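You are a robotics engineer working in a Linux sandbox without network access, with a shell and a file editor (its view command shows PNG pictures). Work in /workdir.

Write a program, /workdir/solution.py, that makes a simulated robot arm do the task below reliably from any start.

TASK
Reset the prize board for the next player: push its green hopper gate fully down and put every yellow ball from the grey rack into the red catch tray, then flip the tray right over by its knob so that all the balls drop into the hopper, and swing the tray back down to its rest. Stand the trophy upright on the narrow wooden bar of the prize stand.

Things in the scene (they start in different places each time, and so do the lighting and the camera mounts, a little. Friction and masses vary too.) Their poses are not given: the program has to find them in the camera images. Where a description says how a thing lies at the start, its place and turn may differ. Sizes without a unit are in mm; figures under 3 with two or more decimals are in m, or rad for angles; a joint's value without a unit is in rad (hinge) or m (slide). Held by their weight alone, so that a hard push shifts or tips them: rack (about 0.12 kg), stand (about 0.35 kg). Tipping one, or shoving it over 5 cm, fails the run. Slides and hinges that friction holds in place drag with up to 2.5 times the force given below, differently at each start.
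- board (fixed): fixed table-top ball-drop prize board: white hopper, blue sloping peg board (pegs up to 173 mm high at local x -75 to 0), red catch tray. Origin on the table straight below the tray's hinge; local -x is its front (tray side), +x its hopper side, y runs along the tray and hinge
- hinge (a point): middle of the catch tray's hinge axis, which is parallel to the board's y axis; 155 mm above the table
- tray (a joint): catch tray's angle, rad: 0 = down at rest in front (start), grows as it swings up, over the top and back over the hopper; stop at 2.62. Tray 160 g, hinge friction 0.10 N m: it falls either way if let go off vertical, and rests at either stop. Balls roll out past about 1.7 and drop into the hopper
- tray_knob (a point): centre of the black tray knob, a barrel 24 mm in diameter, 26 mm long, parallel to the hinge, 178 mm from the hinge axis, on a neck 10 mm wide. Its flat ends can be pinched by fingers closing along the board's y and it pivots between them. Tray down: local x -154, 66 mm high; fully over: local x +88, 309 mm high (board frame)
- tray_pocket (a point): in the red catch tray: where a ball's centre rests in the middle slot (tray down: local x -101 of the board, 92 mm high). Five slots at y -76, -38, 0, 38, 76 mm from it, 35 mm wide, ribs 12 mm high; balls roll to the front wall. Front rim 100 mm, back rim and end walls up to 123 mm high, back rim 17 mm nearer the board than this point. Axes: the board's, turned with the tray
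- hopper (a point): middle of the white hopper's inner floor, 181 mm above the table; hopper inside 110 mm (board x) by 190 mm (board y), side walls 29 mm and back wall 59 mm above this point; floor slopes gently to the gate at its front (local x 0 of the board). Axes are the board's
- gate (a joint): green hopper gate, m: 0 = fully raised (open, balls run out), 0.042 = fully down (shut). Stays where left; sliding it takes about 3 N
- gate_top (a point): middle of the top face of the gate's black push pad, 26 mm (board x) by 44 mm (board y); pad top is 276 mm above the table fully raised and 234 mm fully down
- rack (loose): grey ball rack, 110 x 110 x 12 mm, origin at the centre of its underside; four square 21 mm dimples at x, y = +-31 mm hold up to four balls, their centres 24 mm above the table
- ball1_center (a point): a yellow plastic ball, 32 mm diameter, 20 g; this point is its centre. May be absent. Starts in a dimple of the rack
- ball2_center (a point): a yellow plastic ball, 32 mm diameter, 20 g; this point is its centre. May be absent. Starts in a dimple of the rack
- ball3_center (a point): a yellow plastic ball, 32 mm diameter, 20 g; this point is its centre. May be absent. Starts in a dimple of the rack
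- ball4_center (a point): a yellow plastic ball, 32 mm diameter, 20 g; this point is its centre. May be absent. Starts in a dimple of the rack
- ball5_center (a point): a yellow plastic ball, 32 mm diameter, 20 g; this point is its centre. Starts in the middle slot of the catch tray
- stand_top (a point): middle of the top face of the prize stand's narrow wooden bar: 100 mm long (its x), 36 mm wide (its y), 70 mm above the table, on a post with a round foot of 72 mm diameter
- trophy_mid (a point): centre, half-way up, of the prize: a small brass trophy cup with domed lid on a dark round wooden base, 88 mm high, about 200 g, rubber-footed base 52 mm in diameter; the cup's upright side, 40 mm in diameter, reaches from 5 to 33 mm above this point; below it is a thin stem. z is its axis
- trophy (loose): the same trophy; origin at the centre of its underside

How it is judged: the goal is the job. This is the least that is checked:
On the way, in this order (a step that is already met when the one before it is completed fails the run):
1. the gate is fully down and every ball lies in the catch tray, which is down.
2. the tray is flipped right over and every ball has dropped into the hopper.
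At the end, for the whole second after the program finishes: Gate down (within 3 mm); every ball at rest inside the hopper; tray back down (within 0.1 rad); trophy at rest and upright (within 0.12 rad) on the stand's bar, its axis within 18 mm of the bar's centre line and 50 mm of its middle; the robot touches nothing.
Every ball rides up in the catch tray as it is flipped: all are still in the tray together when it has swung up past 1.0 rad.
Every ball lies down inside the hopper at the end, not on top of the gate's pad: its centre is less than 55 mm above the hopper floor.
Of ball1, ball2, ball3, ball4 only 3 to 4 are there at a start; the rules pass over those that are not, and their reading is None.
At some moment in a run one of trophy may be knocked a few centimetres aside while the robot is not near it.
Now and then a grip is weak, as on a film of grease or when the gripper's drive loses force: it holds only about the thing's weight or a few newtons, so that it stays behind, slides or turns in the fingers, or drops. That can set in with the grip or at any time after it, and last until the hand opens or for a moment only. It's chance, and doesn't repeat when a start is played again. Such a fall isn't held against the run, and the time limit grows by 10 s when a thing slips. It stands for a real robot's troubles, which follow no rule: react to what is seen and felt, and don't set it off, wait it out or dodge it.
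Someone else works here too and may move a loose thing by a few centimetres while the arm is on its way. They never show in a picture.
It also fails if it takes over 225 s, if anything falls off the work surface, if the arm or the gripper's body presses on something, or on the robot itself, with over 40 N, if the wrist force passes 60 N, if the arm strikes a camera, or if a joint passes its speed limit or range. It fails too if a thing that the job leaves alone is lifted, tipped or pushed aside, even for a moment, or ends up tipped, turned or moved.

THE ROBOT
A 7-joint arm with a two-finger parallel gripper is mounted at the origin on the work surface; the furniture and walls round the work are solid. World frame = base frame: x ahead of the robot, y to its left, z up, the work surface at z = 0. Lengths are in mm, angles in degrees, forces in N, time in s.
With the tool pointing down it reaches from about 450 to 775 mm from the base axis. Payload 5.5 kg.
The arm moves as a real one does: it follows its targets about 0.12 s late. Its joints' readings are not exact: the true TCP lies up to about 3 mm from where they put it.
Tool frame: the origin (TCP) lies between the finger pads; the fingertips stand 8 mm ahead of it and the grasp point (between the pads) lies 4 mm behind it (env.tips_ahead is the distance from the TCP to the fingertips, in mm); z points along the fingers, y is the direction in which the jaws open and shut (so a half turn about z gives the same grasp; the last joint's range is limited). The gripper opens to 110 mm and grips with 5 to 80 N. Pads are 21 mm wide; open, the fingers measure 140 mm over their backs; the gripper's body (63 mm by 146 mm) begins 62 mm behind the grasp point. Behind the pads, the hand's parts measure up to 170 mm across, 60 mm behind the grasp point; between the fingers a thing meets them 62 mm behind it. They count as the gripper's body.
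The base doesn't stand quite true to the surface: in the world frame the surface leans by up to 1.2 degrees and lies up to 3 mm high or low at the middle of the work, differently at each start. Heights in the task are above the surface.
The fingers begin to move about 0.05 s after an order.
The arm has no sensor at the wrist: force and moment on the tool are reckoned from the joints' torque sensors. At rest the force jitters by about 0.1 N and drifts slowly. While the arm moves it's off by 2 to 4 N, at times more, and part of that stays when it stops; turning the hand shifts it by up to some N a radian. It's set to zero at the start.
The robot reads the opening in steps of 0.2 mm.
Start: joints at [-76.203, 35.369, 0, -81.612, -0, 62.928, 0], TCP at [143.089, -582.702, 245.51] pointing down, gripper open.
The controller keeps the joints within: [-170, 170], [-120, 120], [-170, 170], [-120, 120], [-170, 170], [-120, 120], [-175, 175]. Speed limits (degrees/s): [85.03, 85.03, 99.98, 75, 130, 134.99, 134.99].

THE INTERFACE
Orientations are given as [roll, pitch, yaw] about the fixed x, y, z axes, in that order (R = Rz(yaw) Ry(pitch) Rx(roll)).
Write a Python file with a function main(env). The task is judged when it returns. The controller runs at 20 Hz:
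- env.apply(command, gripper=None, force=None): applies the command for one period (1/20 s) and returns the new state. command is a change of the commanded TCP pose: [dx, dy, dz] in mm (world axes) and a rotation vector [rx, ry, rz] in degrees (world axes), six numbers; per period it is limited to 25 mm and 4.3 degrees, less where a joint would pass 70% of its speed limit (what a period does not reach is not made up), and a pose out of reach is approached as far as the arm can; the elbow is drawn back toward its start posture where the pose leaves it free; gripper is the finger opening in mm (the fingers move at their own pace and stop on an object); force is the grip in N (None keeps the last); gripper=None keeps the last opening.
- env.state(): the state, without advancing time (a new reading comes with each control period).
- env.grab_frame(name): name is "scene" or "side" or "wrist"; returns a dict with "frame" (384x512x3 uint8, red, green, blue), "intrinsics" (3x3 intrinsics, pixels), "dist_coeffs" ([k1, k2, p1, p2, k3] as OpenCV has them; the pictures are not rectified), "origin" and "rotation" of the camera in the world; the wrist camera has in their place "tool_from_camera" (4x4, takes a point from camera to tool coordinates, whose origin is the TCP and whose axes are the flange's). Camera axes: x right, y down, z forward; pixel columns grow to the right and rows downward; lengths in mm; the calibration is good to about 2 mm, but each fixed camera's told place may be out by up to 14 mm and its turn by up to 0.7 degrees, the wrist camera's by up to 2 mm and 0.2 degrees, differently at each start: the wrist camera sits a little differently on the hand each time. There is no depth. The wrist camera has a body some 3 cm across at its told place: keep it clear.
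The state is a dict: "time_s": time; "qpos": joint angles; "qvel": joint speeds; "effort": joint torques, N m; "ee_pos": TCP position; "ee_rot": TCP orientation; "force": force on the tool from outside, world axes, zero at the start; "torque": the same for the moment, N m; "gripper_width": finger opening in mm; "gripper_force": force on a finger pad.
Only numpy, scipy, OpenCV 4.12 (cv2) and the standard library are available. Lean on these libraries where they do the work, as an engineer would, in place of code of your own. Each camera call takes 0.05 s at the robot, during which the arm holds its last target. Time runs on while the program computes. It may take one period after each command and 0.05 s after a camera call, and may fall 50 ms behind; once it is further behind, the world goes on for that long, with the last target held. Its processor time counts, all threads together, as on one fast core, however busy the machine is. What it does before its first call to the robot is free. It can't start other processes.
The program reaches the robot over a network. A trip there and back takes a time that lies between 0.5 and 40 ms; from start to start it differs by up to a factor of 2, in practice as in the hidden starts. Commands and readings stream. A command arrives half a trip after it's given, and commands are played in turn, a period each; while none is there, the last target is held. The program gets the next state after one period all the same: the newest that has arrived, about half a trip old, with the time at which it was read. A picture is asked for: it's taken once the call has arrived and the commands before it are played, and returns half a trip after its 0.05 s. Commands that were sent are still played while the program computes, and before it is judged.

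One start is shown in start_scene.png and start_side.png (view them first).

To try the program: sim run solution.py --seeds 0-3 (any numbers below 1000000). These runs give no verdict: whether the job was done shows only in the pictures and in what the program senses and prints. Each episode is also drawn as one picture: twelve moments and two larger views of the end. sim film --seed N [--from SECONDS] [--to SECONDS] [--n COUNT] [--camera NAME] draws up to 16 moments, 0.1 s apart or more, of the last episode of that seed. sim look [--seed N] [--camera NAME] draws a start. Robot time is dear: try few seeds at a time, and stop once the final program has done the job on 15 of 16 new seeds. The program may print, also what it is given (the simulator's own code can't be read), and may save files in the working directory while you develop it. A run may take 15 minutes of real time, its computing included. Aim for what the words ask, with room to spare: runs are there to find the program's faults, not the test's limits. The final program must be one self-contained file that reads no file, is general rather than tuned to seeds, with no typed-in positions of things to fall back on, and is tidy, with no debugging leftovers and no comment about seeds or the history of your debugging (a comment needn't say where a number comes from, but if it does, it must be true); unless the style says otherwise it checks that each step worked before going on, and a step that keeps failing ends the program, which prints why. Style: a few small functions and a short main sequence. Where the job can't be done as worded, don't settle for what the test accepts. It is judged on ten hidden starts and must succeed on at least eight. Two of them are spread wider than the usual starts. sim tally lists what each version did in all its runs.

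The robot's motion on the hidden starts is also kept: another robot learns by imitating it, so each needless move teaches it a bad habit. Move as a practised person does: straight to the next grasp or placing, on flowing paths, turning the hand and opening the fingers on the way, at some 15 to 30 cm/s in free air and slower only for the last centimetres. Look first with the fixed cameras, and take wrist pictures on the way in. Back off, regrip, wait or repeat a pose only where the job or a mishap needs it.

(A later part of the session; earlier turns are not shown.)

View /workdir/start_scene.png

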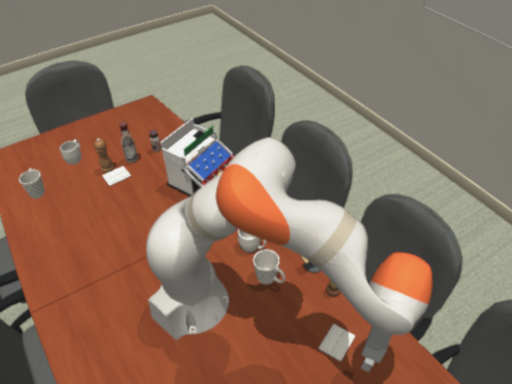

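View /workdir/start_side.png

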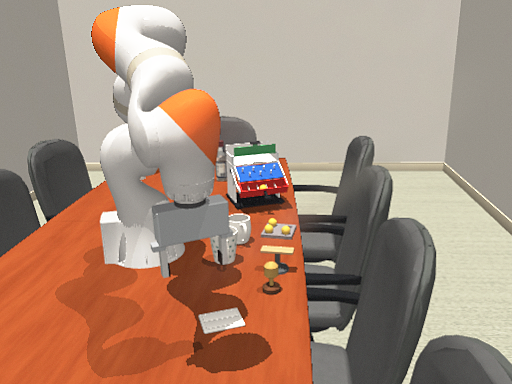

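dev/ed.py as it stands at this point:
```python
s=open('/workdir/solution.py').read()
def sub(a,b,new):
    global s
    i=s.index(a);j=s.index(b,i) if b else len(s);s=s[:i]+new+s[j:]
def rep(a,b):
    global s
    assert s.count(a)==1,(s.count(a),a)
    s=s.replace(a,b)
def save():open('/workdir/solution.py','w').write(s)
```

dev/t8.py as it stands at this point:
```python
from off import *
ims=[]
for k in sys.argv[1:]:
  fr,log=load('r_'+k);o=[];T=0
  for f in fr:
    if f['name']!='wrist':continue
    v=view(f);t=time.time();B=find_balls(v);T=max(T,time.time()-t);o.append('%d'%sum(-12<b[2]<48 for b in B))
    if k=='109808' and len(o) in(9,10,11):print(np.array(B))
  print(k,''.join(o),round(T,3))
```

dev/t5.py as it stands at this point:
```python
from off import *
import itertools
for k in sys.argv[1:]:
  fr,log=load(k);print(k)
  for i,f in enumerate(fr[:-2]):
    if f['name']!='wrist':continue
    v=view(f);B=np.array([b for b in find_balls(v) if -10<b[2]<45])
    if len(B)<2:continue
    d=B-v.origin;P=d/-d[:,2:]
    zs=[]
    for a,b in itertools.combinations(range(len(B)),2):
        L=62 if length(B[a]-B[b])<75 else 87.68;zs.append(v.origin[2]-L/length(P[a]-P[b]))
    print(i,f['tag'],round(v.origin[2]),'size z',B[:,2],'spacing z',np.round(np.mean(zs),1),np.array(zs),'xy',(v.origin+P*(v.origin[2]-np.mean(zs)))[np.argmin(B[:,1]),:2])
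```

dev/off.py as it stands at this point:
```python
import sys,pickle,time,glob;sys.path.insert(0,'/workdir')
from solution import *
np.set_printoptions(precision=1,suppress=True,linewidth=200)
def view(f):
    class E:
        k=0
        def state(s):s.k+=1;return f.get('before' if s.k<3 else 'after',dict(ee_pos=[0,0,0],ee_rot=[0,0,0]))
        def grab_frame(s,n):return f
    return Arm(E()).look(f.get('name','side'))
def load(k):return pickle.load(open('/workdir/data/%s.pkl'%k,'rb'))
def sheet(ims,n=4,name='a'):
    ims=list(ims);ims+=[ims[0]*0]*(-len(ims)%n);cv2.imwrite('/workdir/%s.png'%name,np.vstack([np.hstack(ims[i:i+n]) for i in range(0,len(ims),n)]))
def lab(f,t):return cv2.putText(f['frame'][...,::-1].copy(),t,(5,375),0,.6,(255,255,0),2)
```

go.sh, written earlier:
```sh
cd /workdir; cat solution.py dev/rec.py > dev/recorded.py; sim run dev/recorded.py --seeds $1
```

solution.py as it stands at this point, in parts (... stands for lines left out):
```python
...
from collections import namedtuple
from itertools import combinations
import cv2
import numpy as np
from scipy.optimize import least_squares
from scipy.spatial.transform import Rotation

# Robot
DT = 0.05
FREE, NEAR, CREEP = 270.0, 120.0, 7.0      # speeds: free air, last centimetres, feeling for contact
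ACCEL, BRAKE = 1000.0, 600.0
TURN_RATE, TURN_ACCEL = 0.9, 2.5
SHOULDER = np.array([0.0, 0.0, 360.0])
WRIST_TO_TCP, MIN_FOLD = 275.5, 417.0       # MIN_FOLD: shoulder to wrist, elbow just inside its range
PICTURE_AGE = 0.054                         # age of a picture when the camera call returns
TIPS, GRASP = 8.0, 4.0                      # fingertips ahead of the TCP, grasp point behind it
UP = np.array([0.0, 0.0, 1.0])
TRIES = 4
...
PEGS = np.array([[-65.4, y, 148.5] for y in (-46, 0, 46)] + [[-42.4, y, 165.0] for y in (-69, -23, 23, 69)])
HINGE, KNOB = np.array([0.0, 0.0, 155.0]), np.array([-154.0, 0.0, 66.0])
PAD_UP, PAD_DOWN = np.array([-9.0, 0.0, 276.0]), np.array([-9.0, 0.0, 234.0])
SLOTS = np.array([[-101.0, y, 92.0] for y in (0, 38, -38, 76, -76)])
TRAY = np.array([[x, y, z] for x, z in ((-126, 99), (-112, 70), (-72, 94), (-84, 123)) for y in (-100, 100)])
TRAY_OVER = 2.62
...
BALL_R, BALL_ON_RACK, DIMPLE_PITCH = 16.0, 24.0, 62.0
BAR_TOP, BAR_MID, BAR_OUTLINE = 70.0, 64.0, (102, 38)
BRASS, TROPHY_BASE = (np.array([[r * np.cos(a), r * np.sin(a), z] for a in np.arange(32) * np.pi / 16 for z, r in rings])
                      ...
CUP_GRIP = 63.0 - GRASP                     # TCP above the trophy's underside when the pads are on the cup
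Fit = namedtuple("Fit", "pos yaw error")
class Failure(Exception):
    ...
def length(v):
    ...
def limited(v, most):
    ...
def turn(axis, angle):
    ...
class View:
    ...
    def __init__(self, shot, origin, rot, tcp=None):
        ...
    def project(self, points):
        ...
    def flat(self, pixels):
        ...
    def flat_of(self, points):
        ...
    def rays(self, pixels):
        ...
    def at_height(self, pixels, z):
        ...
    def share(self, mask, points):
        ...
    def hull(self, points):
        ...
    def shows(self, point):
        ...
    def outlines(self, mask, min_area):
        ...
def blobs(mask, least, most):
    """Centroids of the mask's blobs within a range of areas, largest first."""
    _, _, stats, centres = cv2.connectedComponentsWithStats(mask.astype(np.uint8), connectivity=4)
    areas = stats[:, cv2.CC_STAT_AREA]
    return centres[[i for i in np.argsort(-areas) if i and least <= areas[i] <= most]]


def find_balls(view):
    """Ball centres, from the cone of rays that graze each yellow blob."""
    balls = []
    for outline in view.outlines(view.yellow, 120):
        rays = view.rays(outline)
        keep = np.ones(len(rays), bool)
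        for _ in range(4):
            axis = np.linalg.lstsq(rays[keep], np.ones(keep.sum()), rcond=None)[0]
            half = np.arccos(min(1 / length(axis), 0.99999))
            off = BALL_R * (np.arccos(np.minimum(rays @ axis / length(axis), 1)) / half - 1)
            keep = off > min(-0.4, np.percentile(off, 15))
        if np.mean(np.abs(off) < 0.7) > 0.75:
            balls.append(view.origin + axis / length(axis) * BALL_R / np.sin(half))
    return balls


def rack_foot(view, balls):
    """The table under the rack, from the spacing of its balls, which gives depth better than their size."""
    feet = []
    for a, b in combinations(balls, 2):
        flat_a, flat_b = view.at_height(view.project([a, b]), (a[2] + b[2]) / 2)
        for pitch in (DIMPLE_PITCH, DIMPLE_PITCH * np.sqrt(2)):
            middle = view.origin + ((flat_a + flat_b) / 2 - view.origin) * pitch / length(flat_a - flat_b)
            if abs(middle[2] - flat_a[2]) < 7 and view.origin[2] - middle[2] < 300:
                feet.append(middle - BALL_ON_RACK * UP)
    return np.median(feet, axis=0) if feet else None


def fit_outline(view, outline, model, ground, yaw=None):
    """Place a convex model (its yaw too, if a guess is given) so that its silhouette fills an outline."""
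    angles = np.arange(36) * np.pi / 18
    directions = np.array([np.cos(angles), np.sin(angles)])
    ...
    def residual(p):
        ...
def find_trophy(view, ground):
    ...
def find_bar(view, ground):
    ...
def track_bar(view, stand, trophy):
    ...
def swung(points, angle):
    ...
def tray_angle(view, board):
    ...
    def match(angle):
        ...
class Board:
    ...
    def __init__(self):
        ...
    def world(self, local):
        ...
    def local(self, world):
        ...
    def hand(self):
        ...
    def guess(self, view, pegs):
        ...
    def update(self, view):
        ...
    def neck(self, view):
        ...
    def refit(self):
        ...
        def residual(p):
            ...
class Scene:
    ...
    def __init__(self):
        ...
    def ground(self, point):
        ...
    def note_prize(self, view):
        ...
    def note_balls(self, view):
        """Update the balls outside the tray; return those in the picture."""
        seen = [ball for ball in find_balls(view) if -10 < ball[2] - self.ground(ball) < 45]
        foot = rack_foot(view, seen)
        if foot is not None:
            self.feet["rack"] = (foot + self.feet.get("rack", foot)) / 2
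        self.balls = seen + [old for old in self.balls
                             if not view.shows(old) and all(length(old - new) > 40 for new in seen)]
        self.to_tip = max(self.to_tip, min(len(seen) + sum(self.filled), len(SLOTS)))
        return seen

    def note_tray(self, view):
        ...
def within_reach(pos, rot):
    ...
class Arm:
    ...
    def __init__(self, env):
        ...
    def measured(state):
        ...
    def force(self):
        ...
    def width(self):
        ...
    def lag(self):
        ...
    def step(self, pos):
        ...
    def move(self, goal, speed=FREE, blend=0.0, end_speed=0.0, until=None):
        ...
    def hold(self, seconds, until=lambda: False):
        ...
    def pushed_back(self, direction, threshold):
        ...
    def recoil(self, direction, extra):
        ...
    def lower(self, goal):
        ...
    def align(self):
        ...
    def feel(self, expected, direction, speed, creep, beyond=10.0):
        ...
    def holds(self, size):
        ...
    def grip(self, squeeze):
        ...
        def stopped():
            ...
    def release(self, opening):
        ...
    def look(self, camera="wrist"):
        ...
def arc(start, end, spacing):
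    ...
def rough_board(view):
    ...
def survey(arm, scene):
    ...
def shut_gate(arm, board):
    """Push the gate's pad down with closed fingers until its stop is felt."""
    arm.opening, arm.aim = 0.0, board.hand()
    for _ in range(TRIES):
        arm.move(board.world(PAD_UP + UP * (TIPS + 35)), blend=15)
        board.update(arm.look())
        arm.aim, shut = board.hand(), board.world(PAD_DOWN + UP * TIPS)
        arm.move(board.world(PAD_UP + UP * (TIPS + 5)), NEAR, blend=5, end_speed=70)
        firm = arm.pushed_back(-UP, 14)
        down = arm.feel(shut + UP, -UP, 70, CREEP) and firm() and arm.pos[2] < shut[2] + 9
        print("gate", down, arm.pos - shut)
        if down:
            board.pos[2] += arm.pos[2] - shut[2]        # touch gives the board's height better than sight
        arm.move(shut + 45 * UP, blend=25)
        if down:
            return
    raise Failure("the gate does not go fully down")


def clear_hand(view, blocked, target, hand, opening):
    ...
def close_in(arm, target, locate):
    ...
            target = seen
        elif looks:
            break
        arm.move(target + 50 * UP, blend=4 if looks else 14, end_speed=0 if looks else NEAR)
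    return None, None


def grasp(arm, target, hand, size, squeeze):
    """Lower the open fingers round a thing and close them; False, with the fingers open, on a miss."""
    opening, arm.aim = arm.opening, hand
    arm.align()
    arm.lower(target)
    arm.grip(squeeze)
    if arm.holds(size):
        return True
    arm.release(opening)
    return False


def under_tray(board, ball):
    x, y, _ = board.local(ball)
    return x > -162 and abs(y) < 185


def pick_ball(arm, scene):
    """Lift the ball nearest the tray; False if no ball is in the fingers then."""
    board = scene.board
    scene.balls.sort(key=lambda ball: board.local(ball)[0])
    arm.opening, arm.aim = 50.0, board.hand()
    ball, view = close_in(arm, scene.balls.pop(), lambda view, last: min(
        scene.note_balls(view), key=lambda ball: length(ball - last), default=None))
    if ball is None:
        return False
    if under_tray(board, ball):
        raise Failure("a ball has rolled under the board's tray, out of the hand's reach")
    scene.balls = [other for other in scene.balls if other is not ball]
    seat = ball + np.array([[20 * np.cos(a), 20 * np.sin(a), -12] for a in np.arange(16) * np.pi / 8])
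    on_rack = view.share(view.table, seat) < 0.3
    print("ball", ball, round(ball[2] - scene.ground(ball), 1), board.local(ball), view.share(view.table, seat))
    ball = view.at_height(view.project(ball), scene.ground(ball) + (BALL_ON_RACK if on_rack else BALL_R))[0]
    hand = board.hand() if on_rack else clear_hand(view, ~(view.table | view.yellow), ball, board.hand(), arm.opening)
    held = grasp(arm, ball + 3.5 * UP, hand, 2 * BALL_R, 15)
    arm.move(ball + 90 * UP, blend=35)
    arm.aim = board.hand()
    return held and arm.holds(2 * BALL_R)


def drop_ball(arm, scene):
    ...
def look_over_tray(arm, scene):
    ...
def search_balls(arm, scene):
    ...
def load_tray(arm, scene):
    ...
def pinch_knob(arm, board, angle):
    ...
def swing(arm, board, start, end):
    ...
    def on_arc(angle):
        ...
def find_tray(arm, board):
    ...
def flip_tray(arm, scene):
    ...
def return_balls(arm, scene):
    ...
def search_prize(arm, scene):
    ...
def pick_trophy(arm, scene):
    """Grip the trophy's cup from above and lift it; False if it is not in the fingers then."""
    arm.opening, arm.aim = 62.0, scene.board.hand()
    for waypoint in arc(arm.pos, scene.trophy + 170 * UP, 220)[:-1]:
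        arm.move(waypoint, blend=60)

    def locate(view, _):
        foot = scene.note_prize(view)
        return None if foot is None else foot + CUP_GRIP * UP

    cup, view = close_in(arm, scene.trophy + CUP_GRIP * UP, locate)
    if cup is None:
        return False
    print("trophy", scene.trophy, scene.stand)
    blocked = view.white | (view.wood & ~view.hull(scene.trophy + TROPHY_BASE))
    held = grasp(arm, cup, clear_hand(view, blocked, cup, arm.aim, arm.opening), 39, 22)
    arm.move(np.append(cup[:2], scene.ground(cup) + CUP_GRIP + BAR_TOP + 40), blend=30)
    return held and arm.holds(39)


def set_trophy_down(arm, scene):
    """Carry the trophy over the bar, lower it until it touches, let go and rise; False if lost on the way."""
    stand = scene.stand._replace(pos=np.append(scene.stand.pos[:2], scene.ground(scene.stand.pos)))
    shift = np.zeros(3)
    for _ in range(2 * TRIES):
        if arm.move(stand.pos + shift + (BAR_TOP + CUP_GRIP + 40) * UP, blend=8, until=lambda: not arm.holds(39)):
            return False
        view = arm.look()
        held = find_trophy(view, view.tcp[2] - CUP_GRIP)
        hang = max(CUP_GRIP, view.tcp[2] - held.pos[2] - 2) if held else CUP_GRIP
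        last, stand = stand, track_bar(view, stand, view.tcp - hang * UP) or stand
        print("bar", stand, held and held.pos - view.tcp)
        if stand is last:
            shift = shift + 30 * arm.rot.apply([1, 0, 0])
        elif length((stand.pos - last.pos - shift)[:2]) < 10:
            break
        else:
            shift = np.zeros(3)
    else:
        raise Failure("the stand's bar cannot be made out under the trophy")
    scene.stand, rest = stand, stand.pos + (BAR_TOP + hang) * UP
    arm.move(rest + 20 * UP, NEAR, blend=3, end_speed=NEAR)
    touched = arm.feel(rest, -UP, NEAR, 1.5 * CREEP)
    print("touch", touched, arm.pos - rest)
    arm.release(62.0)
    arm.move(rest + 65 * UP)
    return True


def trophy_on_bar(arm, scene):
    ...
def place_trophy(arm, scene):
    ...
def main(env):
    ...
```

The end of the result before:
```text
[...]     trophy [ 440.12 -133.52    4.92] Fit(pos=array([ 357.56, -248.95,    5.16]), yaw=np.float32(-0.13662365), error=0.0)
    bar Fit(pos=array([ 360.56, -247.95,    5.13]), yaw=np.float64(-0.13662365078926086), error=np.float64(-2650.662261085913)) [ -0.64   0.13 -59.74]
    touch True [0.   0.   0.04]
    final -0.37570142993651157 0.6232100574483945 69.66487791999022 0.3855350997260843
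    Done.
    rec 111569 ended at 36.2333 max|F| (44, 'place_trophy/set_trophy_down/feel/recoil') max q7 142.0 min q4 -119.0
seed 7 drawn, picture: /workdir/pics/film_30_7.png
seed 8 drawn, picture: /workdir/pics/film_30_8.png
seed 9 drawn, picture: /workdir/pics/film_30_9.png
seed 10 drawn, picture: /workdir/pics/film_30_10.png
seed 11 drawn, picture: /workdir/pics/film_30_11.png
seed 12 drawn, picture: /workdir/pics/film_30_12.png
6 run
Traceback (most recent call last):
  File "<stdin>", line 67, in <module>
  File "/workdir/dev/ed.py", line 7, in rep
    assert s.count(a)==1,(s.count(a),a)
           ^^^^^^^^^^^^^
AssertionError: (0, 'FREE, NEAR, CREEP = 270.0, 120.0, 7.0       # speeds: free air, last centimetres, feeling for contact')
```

```bash
cd /workdir/dev; python3 - <<'E'
from ed import *
sub("def find_balls","def rack_foot",'''def find_balls(view):
    """Ball centres, from cones of rays that graze the yellow blobs; balls may touch or be partly hidden."""
    focal, balls = view.lens[0][0, 0], []

    def grazing(rays, axes):
        """Which rays lie within a pixel of each cone (given as axis / cosine of its half angle)."""
        size = length(axes)
        return focal * np.abs(np.arccos(np.clip(rays @ axes.T / size, -1, 1)) - np.arccos(np.minimum(1 / size, 1))) < 1

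    for outline in view.outlines(view.yellow, 120):
        rays = view.rays(outline)
        while len(rays) > 35:
            triples = (np.arange(0, len(rays), 4)[:, None] + [0, 14, 28]) % len(rays)
            near = grazing(rays, np.linalg.pinv(rays[triples]).sum(axis=2))
            near = near[:, near.sum(axis=0).argmax()]
            for _ in range(3):
                axis = np.linalg.lstsq(rays[near], np.ones(near.sum()), rcond=None)[0]
                near = grazing(rays, axis)
            half = np.arccos(min(1 / length(axis), 1))
            if near.sum() < max(0.5 * 2 * np.pi * focal * half, 25):
                break
            balls.append(view.origin + axis / length(axis) * BALL_R / np.sin(half))
            rays = rays[~near]
    return balls


''')
sub("    hand = board.hand() if on_rack","    held = grasp(arm, ball",'''    hand = clear_hand(view, view.yellow if on_rack else ~view.table, ball, board.hand(), arm.opening)
''')
sub("def grasp(","def under_tray",'''def grasp(arm, target, hand, size, squeeze):
    """Lower the open fingers round a thing and close them; False, with the fingers open, on a miss."""
    opening, arm.aim = arm.opening, hand
    arm.align()
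    arm.lower(target)
    for _ in range(2):
        arm.grip(squeeze)
        found = arm.holds(size)
        if found and arm.state["gripper_force"] > squeeze / 2:
            return True
        arm.release(opening)
        if not found:
            break
    return False


''')
rep('''    arm.move(np.append(cup[:2], scene.ground(cup) + CUP_GRIP + BAR_TOP + 40), blend=30)
    return held and arm.holds(39)
''','''    arm.move(cup + 45 * UP, CARRY, blend=20)
    return held and arm.holds(39)
''')
rep("39, 22)","39, 17)")
rep("NEAR, 1.5 * CREEP)","NEAR, CREEP)")
rep('''    shift = np.zeros(3)
    for _ in range(2 * TRIES):
        if arm.move(stand.pos + shift + (BAR_TOP + CUP_GRIP + 40) * UP, blend=8, until=lambda: not arm.holds(39)):
''','''    hover, shift = (BAR_TOP + CUP_GRIP + 35) * UP, np.zeros(3)

    def lost():
        return not arm.holds(39)

    if arm.move(stand.pos + hover + limited((arm.pos - stand.pos) * [1, 1, 0], 125), CARRY, 20, CARRY, lost):
        return False
    for _ in range(2 * TRIES):
        if arm.move(stand.pos + shift + hover, CARRY, blend=8, until=lost):
''')
sub("FREE, NEAR, CREEP","ACCEL,","FREE, CARRY, NEAR, CREEP = 270.0, 190.0, 120.0, 7.0     # speeds: free air, trophy, last centimetres, feeling\n")
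sub("        arm.aim, shut = board.hand()","        print(\"gate",'''        arm.aim, top, shut = board.hand(), board.world(PAD_UP + UP * TIPS), board.world(PAD_DOWN + UP * TIPS)
        firm = arm.pushed_back(-UP, 14)
        arm.move(top + 8 * UP, NEAR, blend=5, end_speed=60)
        arm.move(top - 15 * UP, 60, blend=3, end_speed=60, until=lambda: arm.state["gripper_force"] > 0.5)
        expected = shut + UP * max(0, arm.state["ee_pos"][2] + 1.5 - top[2])
        print("first touch", arm.state["ee_pos"][2] + 1.5 - top[2])
        down = arm.feel(expected, -UP, 70, CREEP) and firm() and arm.pos[2] < expected[2] + 6
''')
save()
E
python3 t8.py 109808 100685 129555 86736 123229 114978 125064 94305 131467 126690 123336 103369 111569; python3 t5.py r_114978 r_125064 | grep close_in
```

```text
[[395.5 249.8  96.7]
 [447.   77.5  25.2]
 [508.7  70.2  24.7]
 [516.5 132.2  24. ]
 [506.  101.9  26.5]]
[[446.7  77.5  27.4]
 [508.8  70.5  25.9]
 [516.  132.2  27. ]
 [505.  102.5  30.6]]
[[446.6  77.9  29. ]
 [508.3  70.5  29. ]
 [504.1 102.2  34.4]]
109808 004542444432331333330012010 0.026
100685 0044442444233302220111100000000 0.016
129555 03331330220110000000 0.011
86736 044434433322211100000000 0.019
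123229 0013331331220110000000 0.011
114978 00331331220110000000 0.013
125064 00443443331221110000000 0.017
94305 00244144033022011000000 0.014
131467 0033133022011000000 0.016
126690 0244244133022011000000 0.023
123336 02440044033022011000000 0.013
103369 00431033022011000000 0.012
111569 0233033022011000000 0.02
6 close_in 285 size z [22.  23.1 23.8] spacing z 23.7 [23.6 23.6 24. ] xy [437.3  44.1]
7 close_in 234 size z [22.8 24.1 23. ] spacing z 24.0 [23.8 24.2 24. ] xy [437.4  44.2]
9 close_in 264 size z [23.3 23.2] spacing z 24.5 [24.5] xy [437.9  44. ]
10 close_in 231 size z [23.8 24.2] spacing z 25.2 [25.2] xy [437.2  45.3]
6 close_in 293 size z [21.8 22.5 19.4 21.1] spacing z 20.1 [20.3 20.2 19.8 20.5 20.4 19.8] xy [473.6  -7.3]
7 close_in 230 size z [21.4 21.3 20.6 21.5] spacing z 20.3 [21.3 20.1 20.  20.6 20.6 19.2] xy [473.7  -7.2]
9 close_in 272 size z [21.5 19.9 20.3] spacing z 20.5 [20.9 20.7 19.9] xy [473.9  -6.9]
10 close_in 231 size z [21.  20.2 19.8] spacing z 20.2 [20.5 20.2 19.9] xy [474.   -6.5]
12 close_in 264 size z [21.9 21.7] spacing z 20.4 [20.4] xy [474.2  -5.1]
13 close_in 229 size z [21.1 21.9] spacing z 21.5 [21.5] xy [474.1  -6.1]
```

```bash
cd /workdir/dev; cat > t9.py <<'E'
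from off import *
for k in sys.argv[1:]:
  fr,log=load('r_'+k);A=[]
  for i,f in enumerate(fr):
    if f['name']!='wrist':continue
    v=view(f);A+=[(i,v,b) for b in find_balls(v) if -12<b[2]<50]
  ref=np.array([b for i,v,b in A if v.origin[2]<245 and fr[i]['after']['time_s']<23])
  for i,v,b in A:
    d=ref[length(ref-b).argmin()]-b
    if length(d)>8:print(k,i,fr[i]['tag'],round(v.origin[2]),b,d,v.project(b))
E
python3 t9.py 109808 100685 129555 86736 123229 114978 125064 94305 131467 126690 123336 103369 111569
```

```text
109808 3 survey 421 [458.8 128.6  36.8] [-4.1 10.9 -9.6] [[241.7 311.2]]
109808 3 survey 421 [518.8 122.2  35. ] [-2.3  9.2 -8. ] [[209.6 301.2]]
109808 4 survey 434 [364.4 341.3  -6.1] [  90.4 -201.8   33.4] [[281.9 319.2]]
109808 4 survey 434 [457.7 135.1  33.6] [-2.9  4.4 -6.4] [[264.2 232.8]]
109808 9 look_over_tray 401 [506.  101.9  26.5] [-1.8  0.2  7.9] [[160.9 100.6]]
109808 19 find_tray 490 [504.4 102.   25.9] [-0.3  0.2  8.5] [[178.5  78.4]]
109808 20 find_tray 455 [504.7 102.   25.9] [-0.6  0.1  8.5] [[174.  103.8]]
109808 21 find_tray 530 [505.  102.   25.6] [-0.9  0.1  8.8] [[185.8 103.8]]
109808 25 search_prize 387 [508.   62.9  32.4] [ 0.2  7.6 -3.4] [[199.9 311.2]]
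109808 26 search_prize 389 [515.4 125.1  33.8] [ 1.1  6.2 -6.8] [[211.4 279.2]]
109808 28 search_prize 389 [ 416.1 -454.    24.1] [ 92.2 523.8   2.9] [[116.3 115.1]]
100685 3 survey 419 [465.1 153.1  35.9] [-3.8  7.1 -8.1] [[235.1 318.1]]
100685 3 survey 419 [410.3 125.9  41.6] [ -6.3  11.5 -12.7] [[268.4 314.7]]
100685 3 survey 419 [487.6  94.7  38.2] [-4.6  7.6 -9. ] [[229.6 291. ]]
100685 3 survey 419 [431.   73.3  36.7] [-4.3  6.3 -8.8] [[264.4 287. ]]
100685 4 survey 436 [463.6 157.6  39.2] [ -2.3   2.5 -11.4] [[256.7 219.1]]
100685 4 survey 436 [407.2 135.9  37.6] [-3.2  1.5 -8.7] [[294.  214.4]]
100685 6 survey 454 [460.1 162.4  36.3] [ 1.2 -2.3 -8.5] [[233.6  84.1]]
100685 6 survey 454 [425.6  83.9  36.5] [ 0.2 -4.3 -8.1] [[270.4  32.2]]
129555 2 survey 411 [484.7  -8.2  36.4] [  0.6  16.6 -12.2] [[167.4 315.1]]
129555 2 survey 411 [421.2 -60.7  33.3] [-1.2 11.2 -7.6] [[208.1 298.1]]
129555 2 survey 411 [481.9 -63.1  31.1] [ 0.1  9.3 -7. ] [[173.9 289. ]]
129555 3 survey 428 [486.3   1.5  31.8] [-1.   6.9 -7.6] [[206.1 245. ]]
86736 2 survey 421 [432.8  61.2  40.2] [ -3.2  18.2 -14.9] [[216.4 307.2]]
86736 2 survey 421 [491.1  50.1  44.1] [ -0.6  20.1 -17.4] [[184.3 297.1]]
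86736 2 survey 421 [423.5   8.8  31.1] [-3.   9.1 -6.7] [[228.1 281.2]]
86736 2 survey 421 [483.1  -2.1  34.8] [-1.7 11.3 -8.9] [[194.9 270.2]]
86736 4 survey 456 [430.3  77.8  33.9] [-0.6  1.6 -8.6] [[250.1 126.8]]
123229 4 survey 432 [438.3 143.7  35.9] [ -4.4   4.6 -14.6] [[297.9 242.6]]
114978 3 survey 428 [419.5  97.6  34.9] [ -4.    5.  -12.1] [[272.6 268.9]]
125064 3 survey 427 [485.9  46.1  34.1] [ -3.8   7.9 -12.8] [[239.  250.1]]
94305 3 survey 417 [497.9  59.1  42.6] [ -3.3  15.9 -13.5] [[233.8 302.4]]
94305 3 survey 417 [440.5  43.1  42.5] [ -5.3  16.  -14.2] [[268.4 301.5]]
94305 4 survey 433 [483.  126.7  44.5] [ -4.5   7.3 -16. ] [[276.5 230.1]]
94305 6 shut_gate 457 [476.9 133.2   7.9] [ 1.6  0.8 20.6] [[265.5   1.4]]
131467 3 survey 427 [476.  119.5  35.8] [ -3.4   9.7 -13.2] [[234.6 286.5]]
126690 2 survey 407 [498.  -17.7  25.2] [-4.1  4.5 -5.5] [[173.1 317.7]]
123336 2 survey 403 [434.6 -84.1  31.5] [-2.6  8.5 -7.6] [[221.3 312.1]]
123336 2 survey 403 [494.2 -72.2  30.8] [-1.5  8.3 -6.8] [[186.5 310.3]]
123336 3 survey 417 [423.4 -19.7  31.5] [-4.1  4.6 -6.7] [[287.6 268.7]]
123336 3 survey 417 [483.3  -8.3  31.9] [-3.3  5.2 -6.9] [[251.5 267.3]]
123336 3 survey 417 [435.4 -79.4  30.8] [-3.3  3.8 -6.9] [[290.8 236.4]]
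103369 3 survey 417 [433.4  70.2  36.9] [ -6.2  11.2 -15. ] [[261.9 304.5]]
103369 3 survey 417 [432.2  14.8  30.9] [-5.1  5.5 -7.3] [[270.6 277. ]]
103369 3 survey 417 [492.8  15.1  31.6] [-3.6  5.3 -9.3] [[235.8 270.2]]
103369 3 survey 417 [ 298.4 -437.5   -2.9] [130.  457.1  24.2] [[444.3  12.2]]
103369 4 survey 433 [432.7  78.3  40.4] [ -5.4   3.1 -18.5] [[299.8 205. ]]
103369 4 survey 433 [430.8  20.1  31.8] [-3.7  0.3 -8.2] [[311.1 168.7]]
111569 2 survey 408 [420.4   3.3  18.2] [-2.5 -3.4  9.2] [[226.4 319.9]]
111569 3 survey 428 [469.5  60.8  43.5] [ -3.7  13.  -16.3] [[251.9 242.2]]
```

```bash
cd /workdir/dev; python3 - <<'E'
from ed import *
rep("if near.sum() < max(0.5 * 2 * np.pi * focal * half, 25):","if near.sum() < max(np.pi * focal * half, 42):")
rep("while len(rays) > 35:","while len(rays) > 42:")
rep("-10 < ball[2] - self.ground(ball) < 45","0 < ball[2] - self.ground(ball) < 58")
rep('''        self.balls = seen + [''','''        seen = [view.at_height(view.project(ball), self.ground(ball) + BALL_ON_RACK)[0] for ball in seen]
        self.balls = seen + [''')
save()
E
python3 t8.py 109808 100685 129555 86736 123229 114978 125064 94305 131467 126690 123336 103369 111569;python3 t9.py 109808 103369 | grep -v survey.4[23]; sh go.sh 13-18
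```

```text
[[395.5 249.8  96.7]
 [447.   77.5  25.2]
 [508.7  70.2  24.7]
 [516.5 132.2  24. ]
 [506.  101.9  26.5]]
[[446.7  77.5  27.4]
 [508.8  70.5  25.9]
 [516.  132.2  27. ]
 [505.  102.5  30.6]]
[[446.6  77.9  29. ]
 [508.3  70.5  29. ]
 [504.1 102.2  34.4]]
109808 004442444432330323230012000 0.023
100685 0044441444233302220111100000000 0.025
129555 03331330220110000000 0.02
86736 044424433322211100000000 0.02
123229 0003331331220110000000 0.01
114978 00331331220110000000 0.011
125064 00443443331221110000000 0.017
94305 00244044033022011000000 0.02
131467 0033133022011000000 0.013
126690 0044244133022011000000 0.013
123336 02440044033022011000000 0.014
103369 00331033022011000000 0.011
111569 0033033022011000000 0.012
109808 9 look_over_tray 401 [506.  101.9  26.5] [-1.8  0.2  7.9] [[160.9 100.6]]
109808 20 find_tray 455 [504.7 102.   25.9] [-0.6  0.1  8.5] [[174.  103.8]]
109808 25 search_prize 387 [508.   62.9  32.4] [ 0.2  7.6 -3.4] [[199.9 311.2]]
109808 26 search_prize 389 [515.4 125.1  33.8] [ 1.1  6.2 -6.8] [[211.4 279.2]]
103369 3 survey 417 [433.4  70.2  36.9] [ -6.2  11.2 -15. ] [[261.9 304.5]]
103369 3 survey 417 [432.2  14.8  30.9] [-5.1  5.5 -7.3] [[270.6 277. ]]
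103369 3 survey 417 [492.8  15.1  31.6] [-3.6  5.3 -9.3] [[235.8 270.2]]
seed 13: ran (42.95 s, 0.08 s of it while the program computed)
  peaks (forces smoothed over 0.04 s; joint_speed as a share of its limit): {'wrist_N': 25.08, 'joint_speed': 0.56}; upsets: ['trophy was moved 32 mm at 33.7 s']
  printed:
    Fit(pos=array([ 301.3 , -366.18,    1.75]), yaw=np.float32(0.6469047), error=0.0) [ 414.14 -212.87    2.45] 4 [464.45 370.94   4.95] [-0.13  0.34 84.94]
    first touch -5.795024764110963
    gate True [0.   0.   1.22]
    ball [423.22 148.4   23.74] 24.0 [-225.18   21.19   16.57] 0.0
    ball [483.19 138.38  24.82] 24.0 [-230.53  -39.37   17.89] 0.0
    ball [411.09  86.29  24.1 ] 24.0 [-288.05   28.44   15.71] 0.0
    ball [471.06  77.65  24.08] 24.0 [-291.99  -32.02   15.94] 0.0
    swing 2.62 True [-0.32 -1.71  1.27] 4.463520086162809
    swing 0.0 True [ 4.24 -1.73 -0.71] -1.4500171085768603
    trophy [ 396.11 -240.9    -1.06] Fit(pos=array([ 301.3 , -366.18,    1.75]), yaw=np.float32(0.6469047), error=0.0)
    The trophy did not reach the bar; looking for it.
    trophy [ 394.19 -240.86    1.11] Fit(pos=array([ 301.32, -364.47,    1.07]), yaw=np.float32(0.63813263), error=0.0)
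    bar Fit(pos=array([ 304.32, -363.47,    1.03]), yaw=np.float64(0.638132631778717), error=np.float64(-1856.8860159687258)) [ -1.64   0.73 -60.65]
    touch True [-0.   -0.    0.73]
    final 0.4590304942535675 0.6159068535719898 69.71680236198372 0.4083567824726823
    Done.
    rec 135244 ended at 41.5917 max|F| (29, 'return_balls/flip_tray/swing/feel/move') max q7 140.0 min q4 -118.0
seed 14: ran (41.65 s, 0.12 s of it while the program computed)
  peaks (forces smoothed over 0.04 s; joint_speed as a share of its limit): {'wrist_N': 25.54, 'joint_speed': 0.52}; upsets: ['trophy knocked at 17.3 s']
  printed:
    Fit(pos=array([ 404.3 , -190.97,    2.94]), yaw=np.float32(-0.6685466), error=0.0) [ 348.36 -283.65    2.94] 4 [469.86 288.25   4.14] [ 0.12  1.15 96.7 ]
    first touch -4.034357253753342
    gate True [ 0.    0.   -2.64]
    ball [481.94  21.4   24.25] 24.0 [-266.91   17.49   17.28] 0.0
    ball [419.62  13.95  25.35] 24.0 [-267.81   80.25   18.86] 0.0
    ball [489.16 -38.33  25.27] 24.0 [-327.08   16.58   16.76] 0.0
    ball [427.04 -49.06  25.37] 24.0 [-331.23   79.49   17.26] 0.0
    swing 2.62 True [-0.09  0.24  0.41] 3.6880746333265093
    swing 0.0 True [ 3.59  0.15 -1.24] -0.5301101475087884
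    trophy [ 362.84 -342.97    2.02] Fit(pos=array([ 403.91, -192.52,    1.47]), yaw=np.float32(-0.6642185), error=0.0)
    bar Fit(pos=array([ 403.91, -192.52,    1.62]), yaw=np.float64(-0.6642184853553772), error=np.float64(-710.7471923828125)) [ -1.47   0.39 -57.8 ]
    touch True [ 0.    0.   -0.32]
    final -0.27390896175346585 -1.7327248044041499 71.62236522675748 0.36199877368540245
    Done.
    rec 126088 ended at 40.2083 max|F| (29, 'return_balls/flip_tray/swing/feel/recoil') max q7 126.0 min q4 -119.0
seed 15: ran (42.14 s, 0.06 s of it while the program computed)
  peaks (forces smoothed over 0.04 s; joint_speed as a share of its limit): {'wrist_N': 29.79, 'joint_speed': 0.52}; upsets: ['trophy knocked at 25.3 s']
  printed:
    Fit(pos=array([ 375.32, -240.8 ,   -6.47]), yaw=np.float32(0.40373978), error=0.0) [ 444.29 -163.28   -6.47] 4 [427.8  292.95   7.09] [ 0.07  0.08 81.82]
    first touch -4.261510465638651
    gate True [ 0.   -0.   -5.12]
    ball [490.87 -14.55  19.53] 24.0 [-293.06 -107.66   14.9 ] 0.0
    ball [430.47  -8.46  19.8 ] 24.0 [-296.41  -47.05   15.74] 0.0
    ball [485.92 -78.05  18.6 ] 24.0 [-356.55 -112.6    13.69] 0.0
    ball [426.19 -70.86  18.71] 24.0 [-358.71  -52.48   14.36] 0.0
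    swing 2.62 True [-0.31  1.66 -0.03] 2.2739493427226622
    swing 0.0 True [ 2.16 -0.64 -0.89] -0.3565043248196266
    trophy [ 360.77 -180.47   -9.06] Fit(pos=array([ 375.75, -243.84,   -9.5 ]), yaw=np.float32(0.41392785), error=0.0)
    bar Fit(pos=array([ 377.75, -245.84,   -9.35]), yaw=np.float64(0.4139278531074524), error=np.float64(-3042.0123352036326)) [  0.83  -0.83 -56.13]
    touch True [0.   0.   0.33]
    final 2.0068277706473374 -6.353619980600443 72.4837831006869 0.3200691633612682
    Done.
    rec 130069 ended at 40.7167 max|F| (33, 'return_balls/flip_tray/swing/feel/recoil') max q7 142.0 min q4 -119.0
seed 16: ran (38.59 s, 0.12 s of it while the program computed)
  peaks (forces smoothed over 0.04 s; joint_speed as a share of its limit): {'wrist_N': 25.48, 'joint_speed': 0.46}; upsets: ['trophy was moved 20 mm at 1.7 s']
  printed:
    Fit(pos=array([ 341.91, -423.78,    6.72]), yaw=np.float32(0.24103865), error=0.0) [ 385.34 -285.93    6.23] 3 [422.14 337.93   5.46] [-0.15  0.06 86.92]
    first touch -5.564417570702972
    gate True [-0.   -0.    0.41]
    ball [479.83 -10.74  27.98] 24.0 [-347.37  -78.33   24.57] 0.0
    ball [492.98 -71.58  28.26] 24.0 [-407.39  -94.83   24.57] 0.0
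    ball [432.1  -84.65  28.39] 24.0 [-423.82  -34.78   24.6 ] 0.0
    swing 2.62 True [ 0.15  0.39 -0.32] 2.2669713976154195
    swing 0.0 True [ 1.81 -0.63 -0.85] -1.7087413459244105
    trophy [ 386.73 -287.56    7.16] Fit(pos=array([ 341.91, -423.78,    6.72]), yaw=np.float32(0.24103865), error=0.0)
    bar Fit(pos=array([ 344.91, -422.78,    7.41]), yaw=np.float64(0.24103865027427673), error=np.float64(-2648.274565773413)) [ -0.4   -0.35 -60.22]
    touch True [-0.   -0.    1.65]
    final -0.7245223344431675 -1.452829508680725 70.04739121414322 0.21259162766090317
    Done.
    rec 136122 ended at 37.1833 max|F| (30, 'return_balls/flip_tray/swing/feel/recoil') max q7 140.0 min q4 -119.0
seed 17: ran (40.44 s)
  peaks (forces smoothed over 0.04 s; joint_speed as a share of its limit): {'wrist_N': 23.95, 'joint_speed': 0.52}; upsets: ['trophy knocked at 17.6 s']
  printed:
    Fit(pos=array([ 331.94, -382.93,   -3.71]), yaw=np.float32(-0.16217919), error=0.0) [ 411.2  -192.43   -3.71] 4 [473.19 270.53   7.82] [-0.03 -0.3  87.35]
    first touch -0.8829795447773563
    gate True [ 0.    0.   -0.11]
    ball [478.53   7.52  25.52] 24.0 [-263.78  -18.75   21.27] 0.0
    ball [416.32   3.41  25.32] 24.0 [-270.81   43.2    21.11] 0.0
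    ball [482.46 -54.23  24.85] 24.0 [-325.27  -25.58   21.05] 0.0
    ball [420.28 -58.75  24.52] 24.0 [-332.73   36.32   20.76] 0.0
    swing 2.62 True [0.16 2.15 0.69] 6.818254571250922
    swing 0.0 True [ 6.2   0.37 -2.08] -1.7532705395126653
    trophy [ 375.49 -238.52   -3.53] Fit(pos=array([ 331.94, -382.93,   -3.71]), yaw=np.float32(-0.16217919), error=0.0)
    bar Fit(pos=array([ 333.94, -382.93,   -3.99]), yaw=np.float64(-0.23199235701996634), error=np.float64(-2852.441162109375)) [ -0.37  -0.45 -59.54]
    touch True [-0.    0.   -1.39]
    final -0.44545515794065854 -0.31770722511448457 68.2006779744639 0.31227547323633276
    Done.
    rec 102472 ended at 39.0833 max|F| (29, 'place_trophy/set_trophy_down/feel/recoil') max q7 131.0 min q4 -119.0
seed 18: ran (44.23 s)
  peaks (forces smoothed over 0.04 s; joint_speed as a share of its limit): {'wrist_N': 29.77, 'joint_speed': 0.55}; upsets: ['trophy knocked at 17.9 s']
  printed:
    Fit(pos=array([ 350.73, -254.28,    4.97]), yaw=np.float32(0.14488566), error=0.0) [ 394.58 -362.06    4.97] 4 [476.21 360.53   7.38] [-0.79  0.06 82.43]
    first touch -0.12033887090609596
    gate True [0.  0.  1.3]
    ball [489.85  19.81  26.19] 24.0 [-336.61  -60.11   17.36] 0.0
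    ball [427.04  16.04  26.81] 24.0 [-348.63    1.64   18.42] 0.0
    ball [492.21 -40.82  27.1 ] 24.0 [-396.4   -70.44   17.73] 0.0
    ball [429.59 -44.69  27.16] 24.0 [-408.49   -8.88   18.22] 0.0
    swing 2.62 True [-0.52  0.18 -0.19] 4.440211216764225
    swing 0.0 True [ 3.74 -2.05 -1.23] -3.6632306293146817
    The trophy did not reach the bar; looking for it.
    Stopped: the upright trophy and its stand are not both to be seen
    rec 91501 ended at 42.8667 max|F| (33, 'return_balls/flip_tray/pinch_knob/grasp/grip/hold') max q7 142.0 min q4 -118.0
seed 13 drawn, picture: /workdir/pics/film_36_13.png
seed 14 drawn, picture: /workdir/pics/film_36_14.png
seed 15 drawn, picture: /workdir/pics/film_36_15.png
seed 16 drawn, picture: /workdir/pics/film_36_16.png
seed 17 drawn, picture: /workdir/pics/film_36_17.png
seed 18 drawn, picture: /workdir/pics/film_36_18.png
6 run
```

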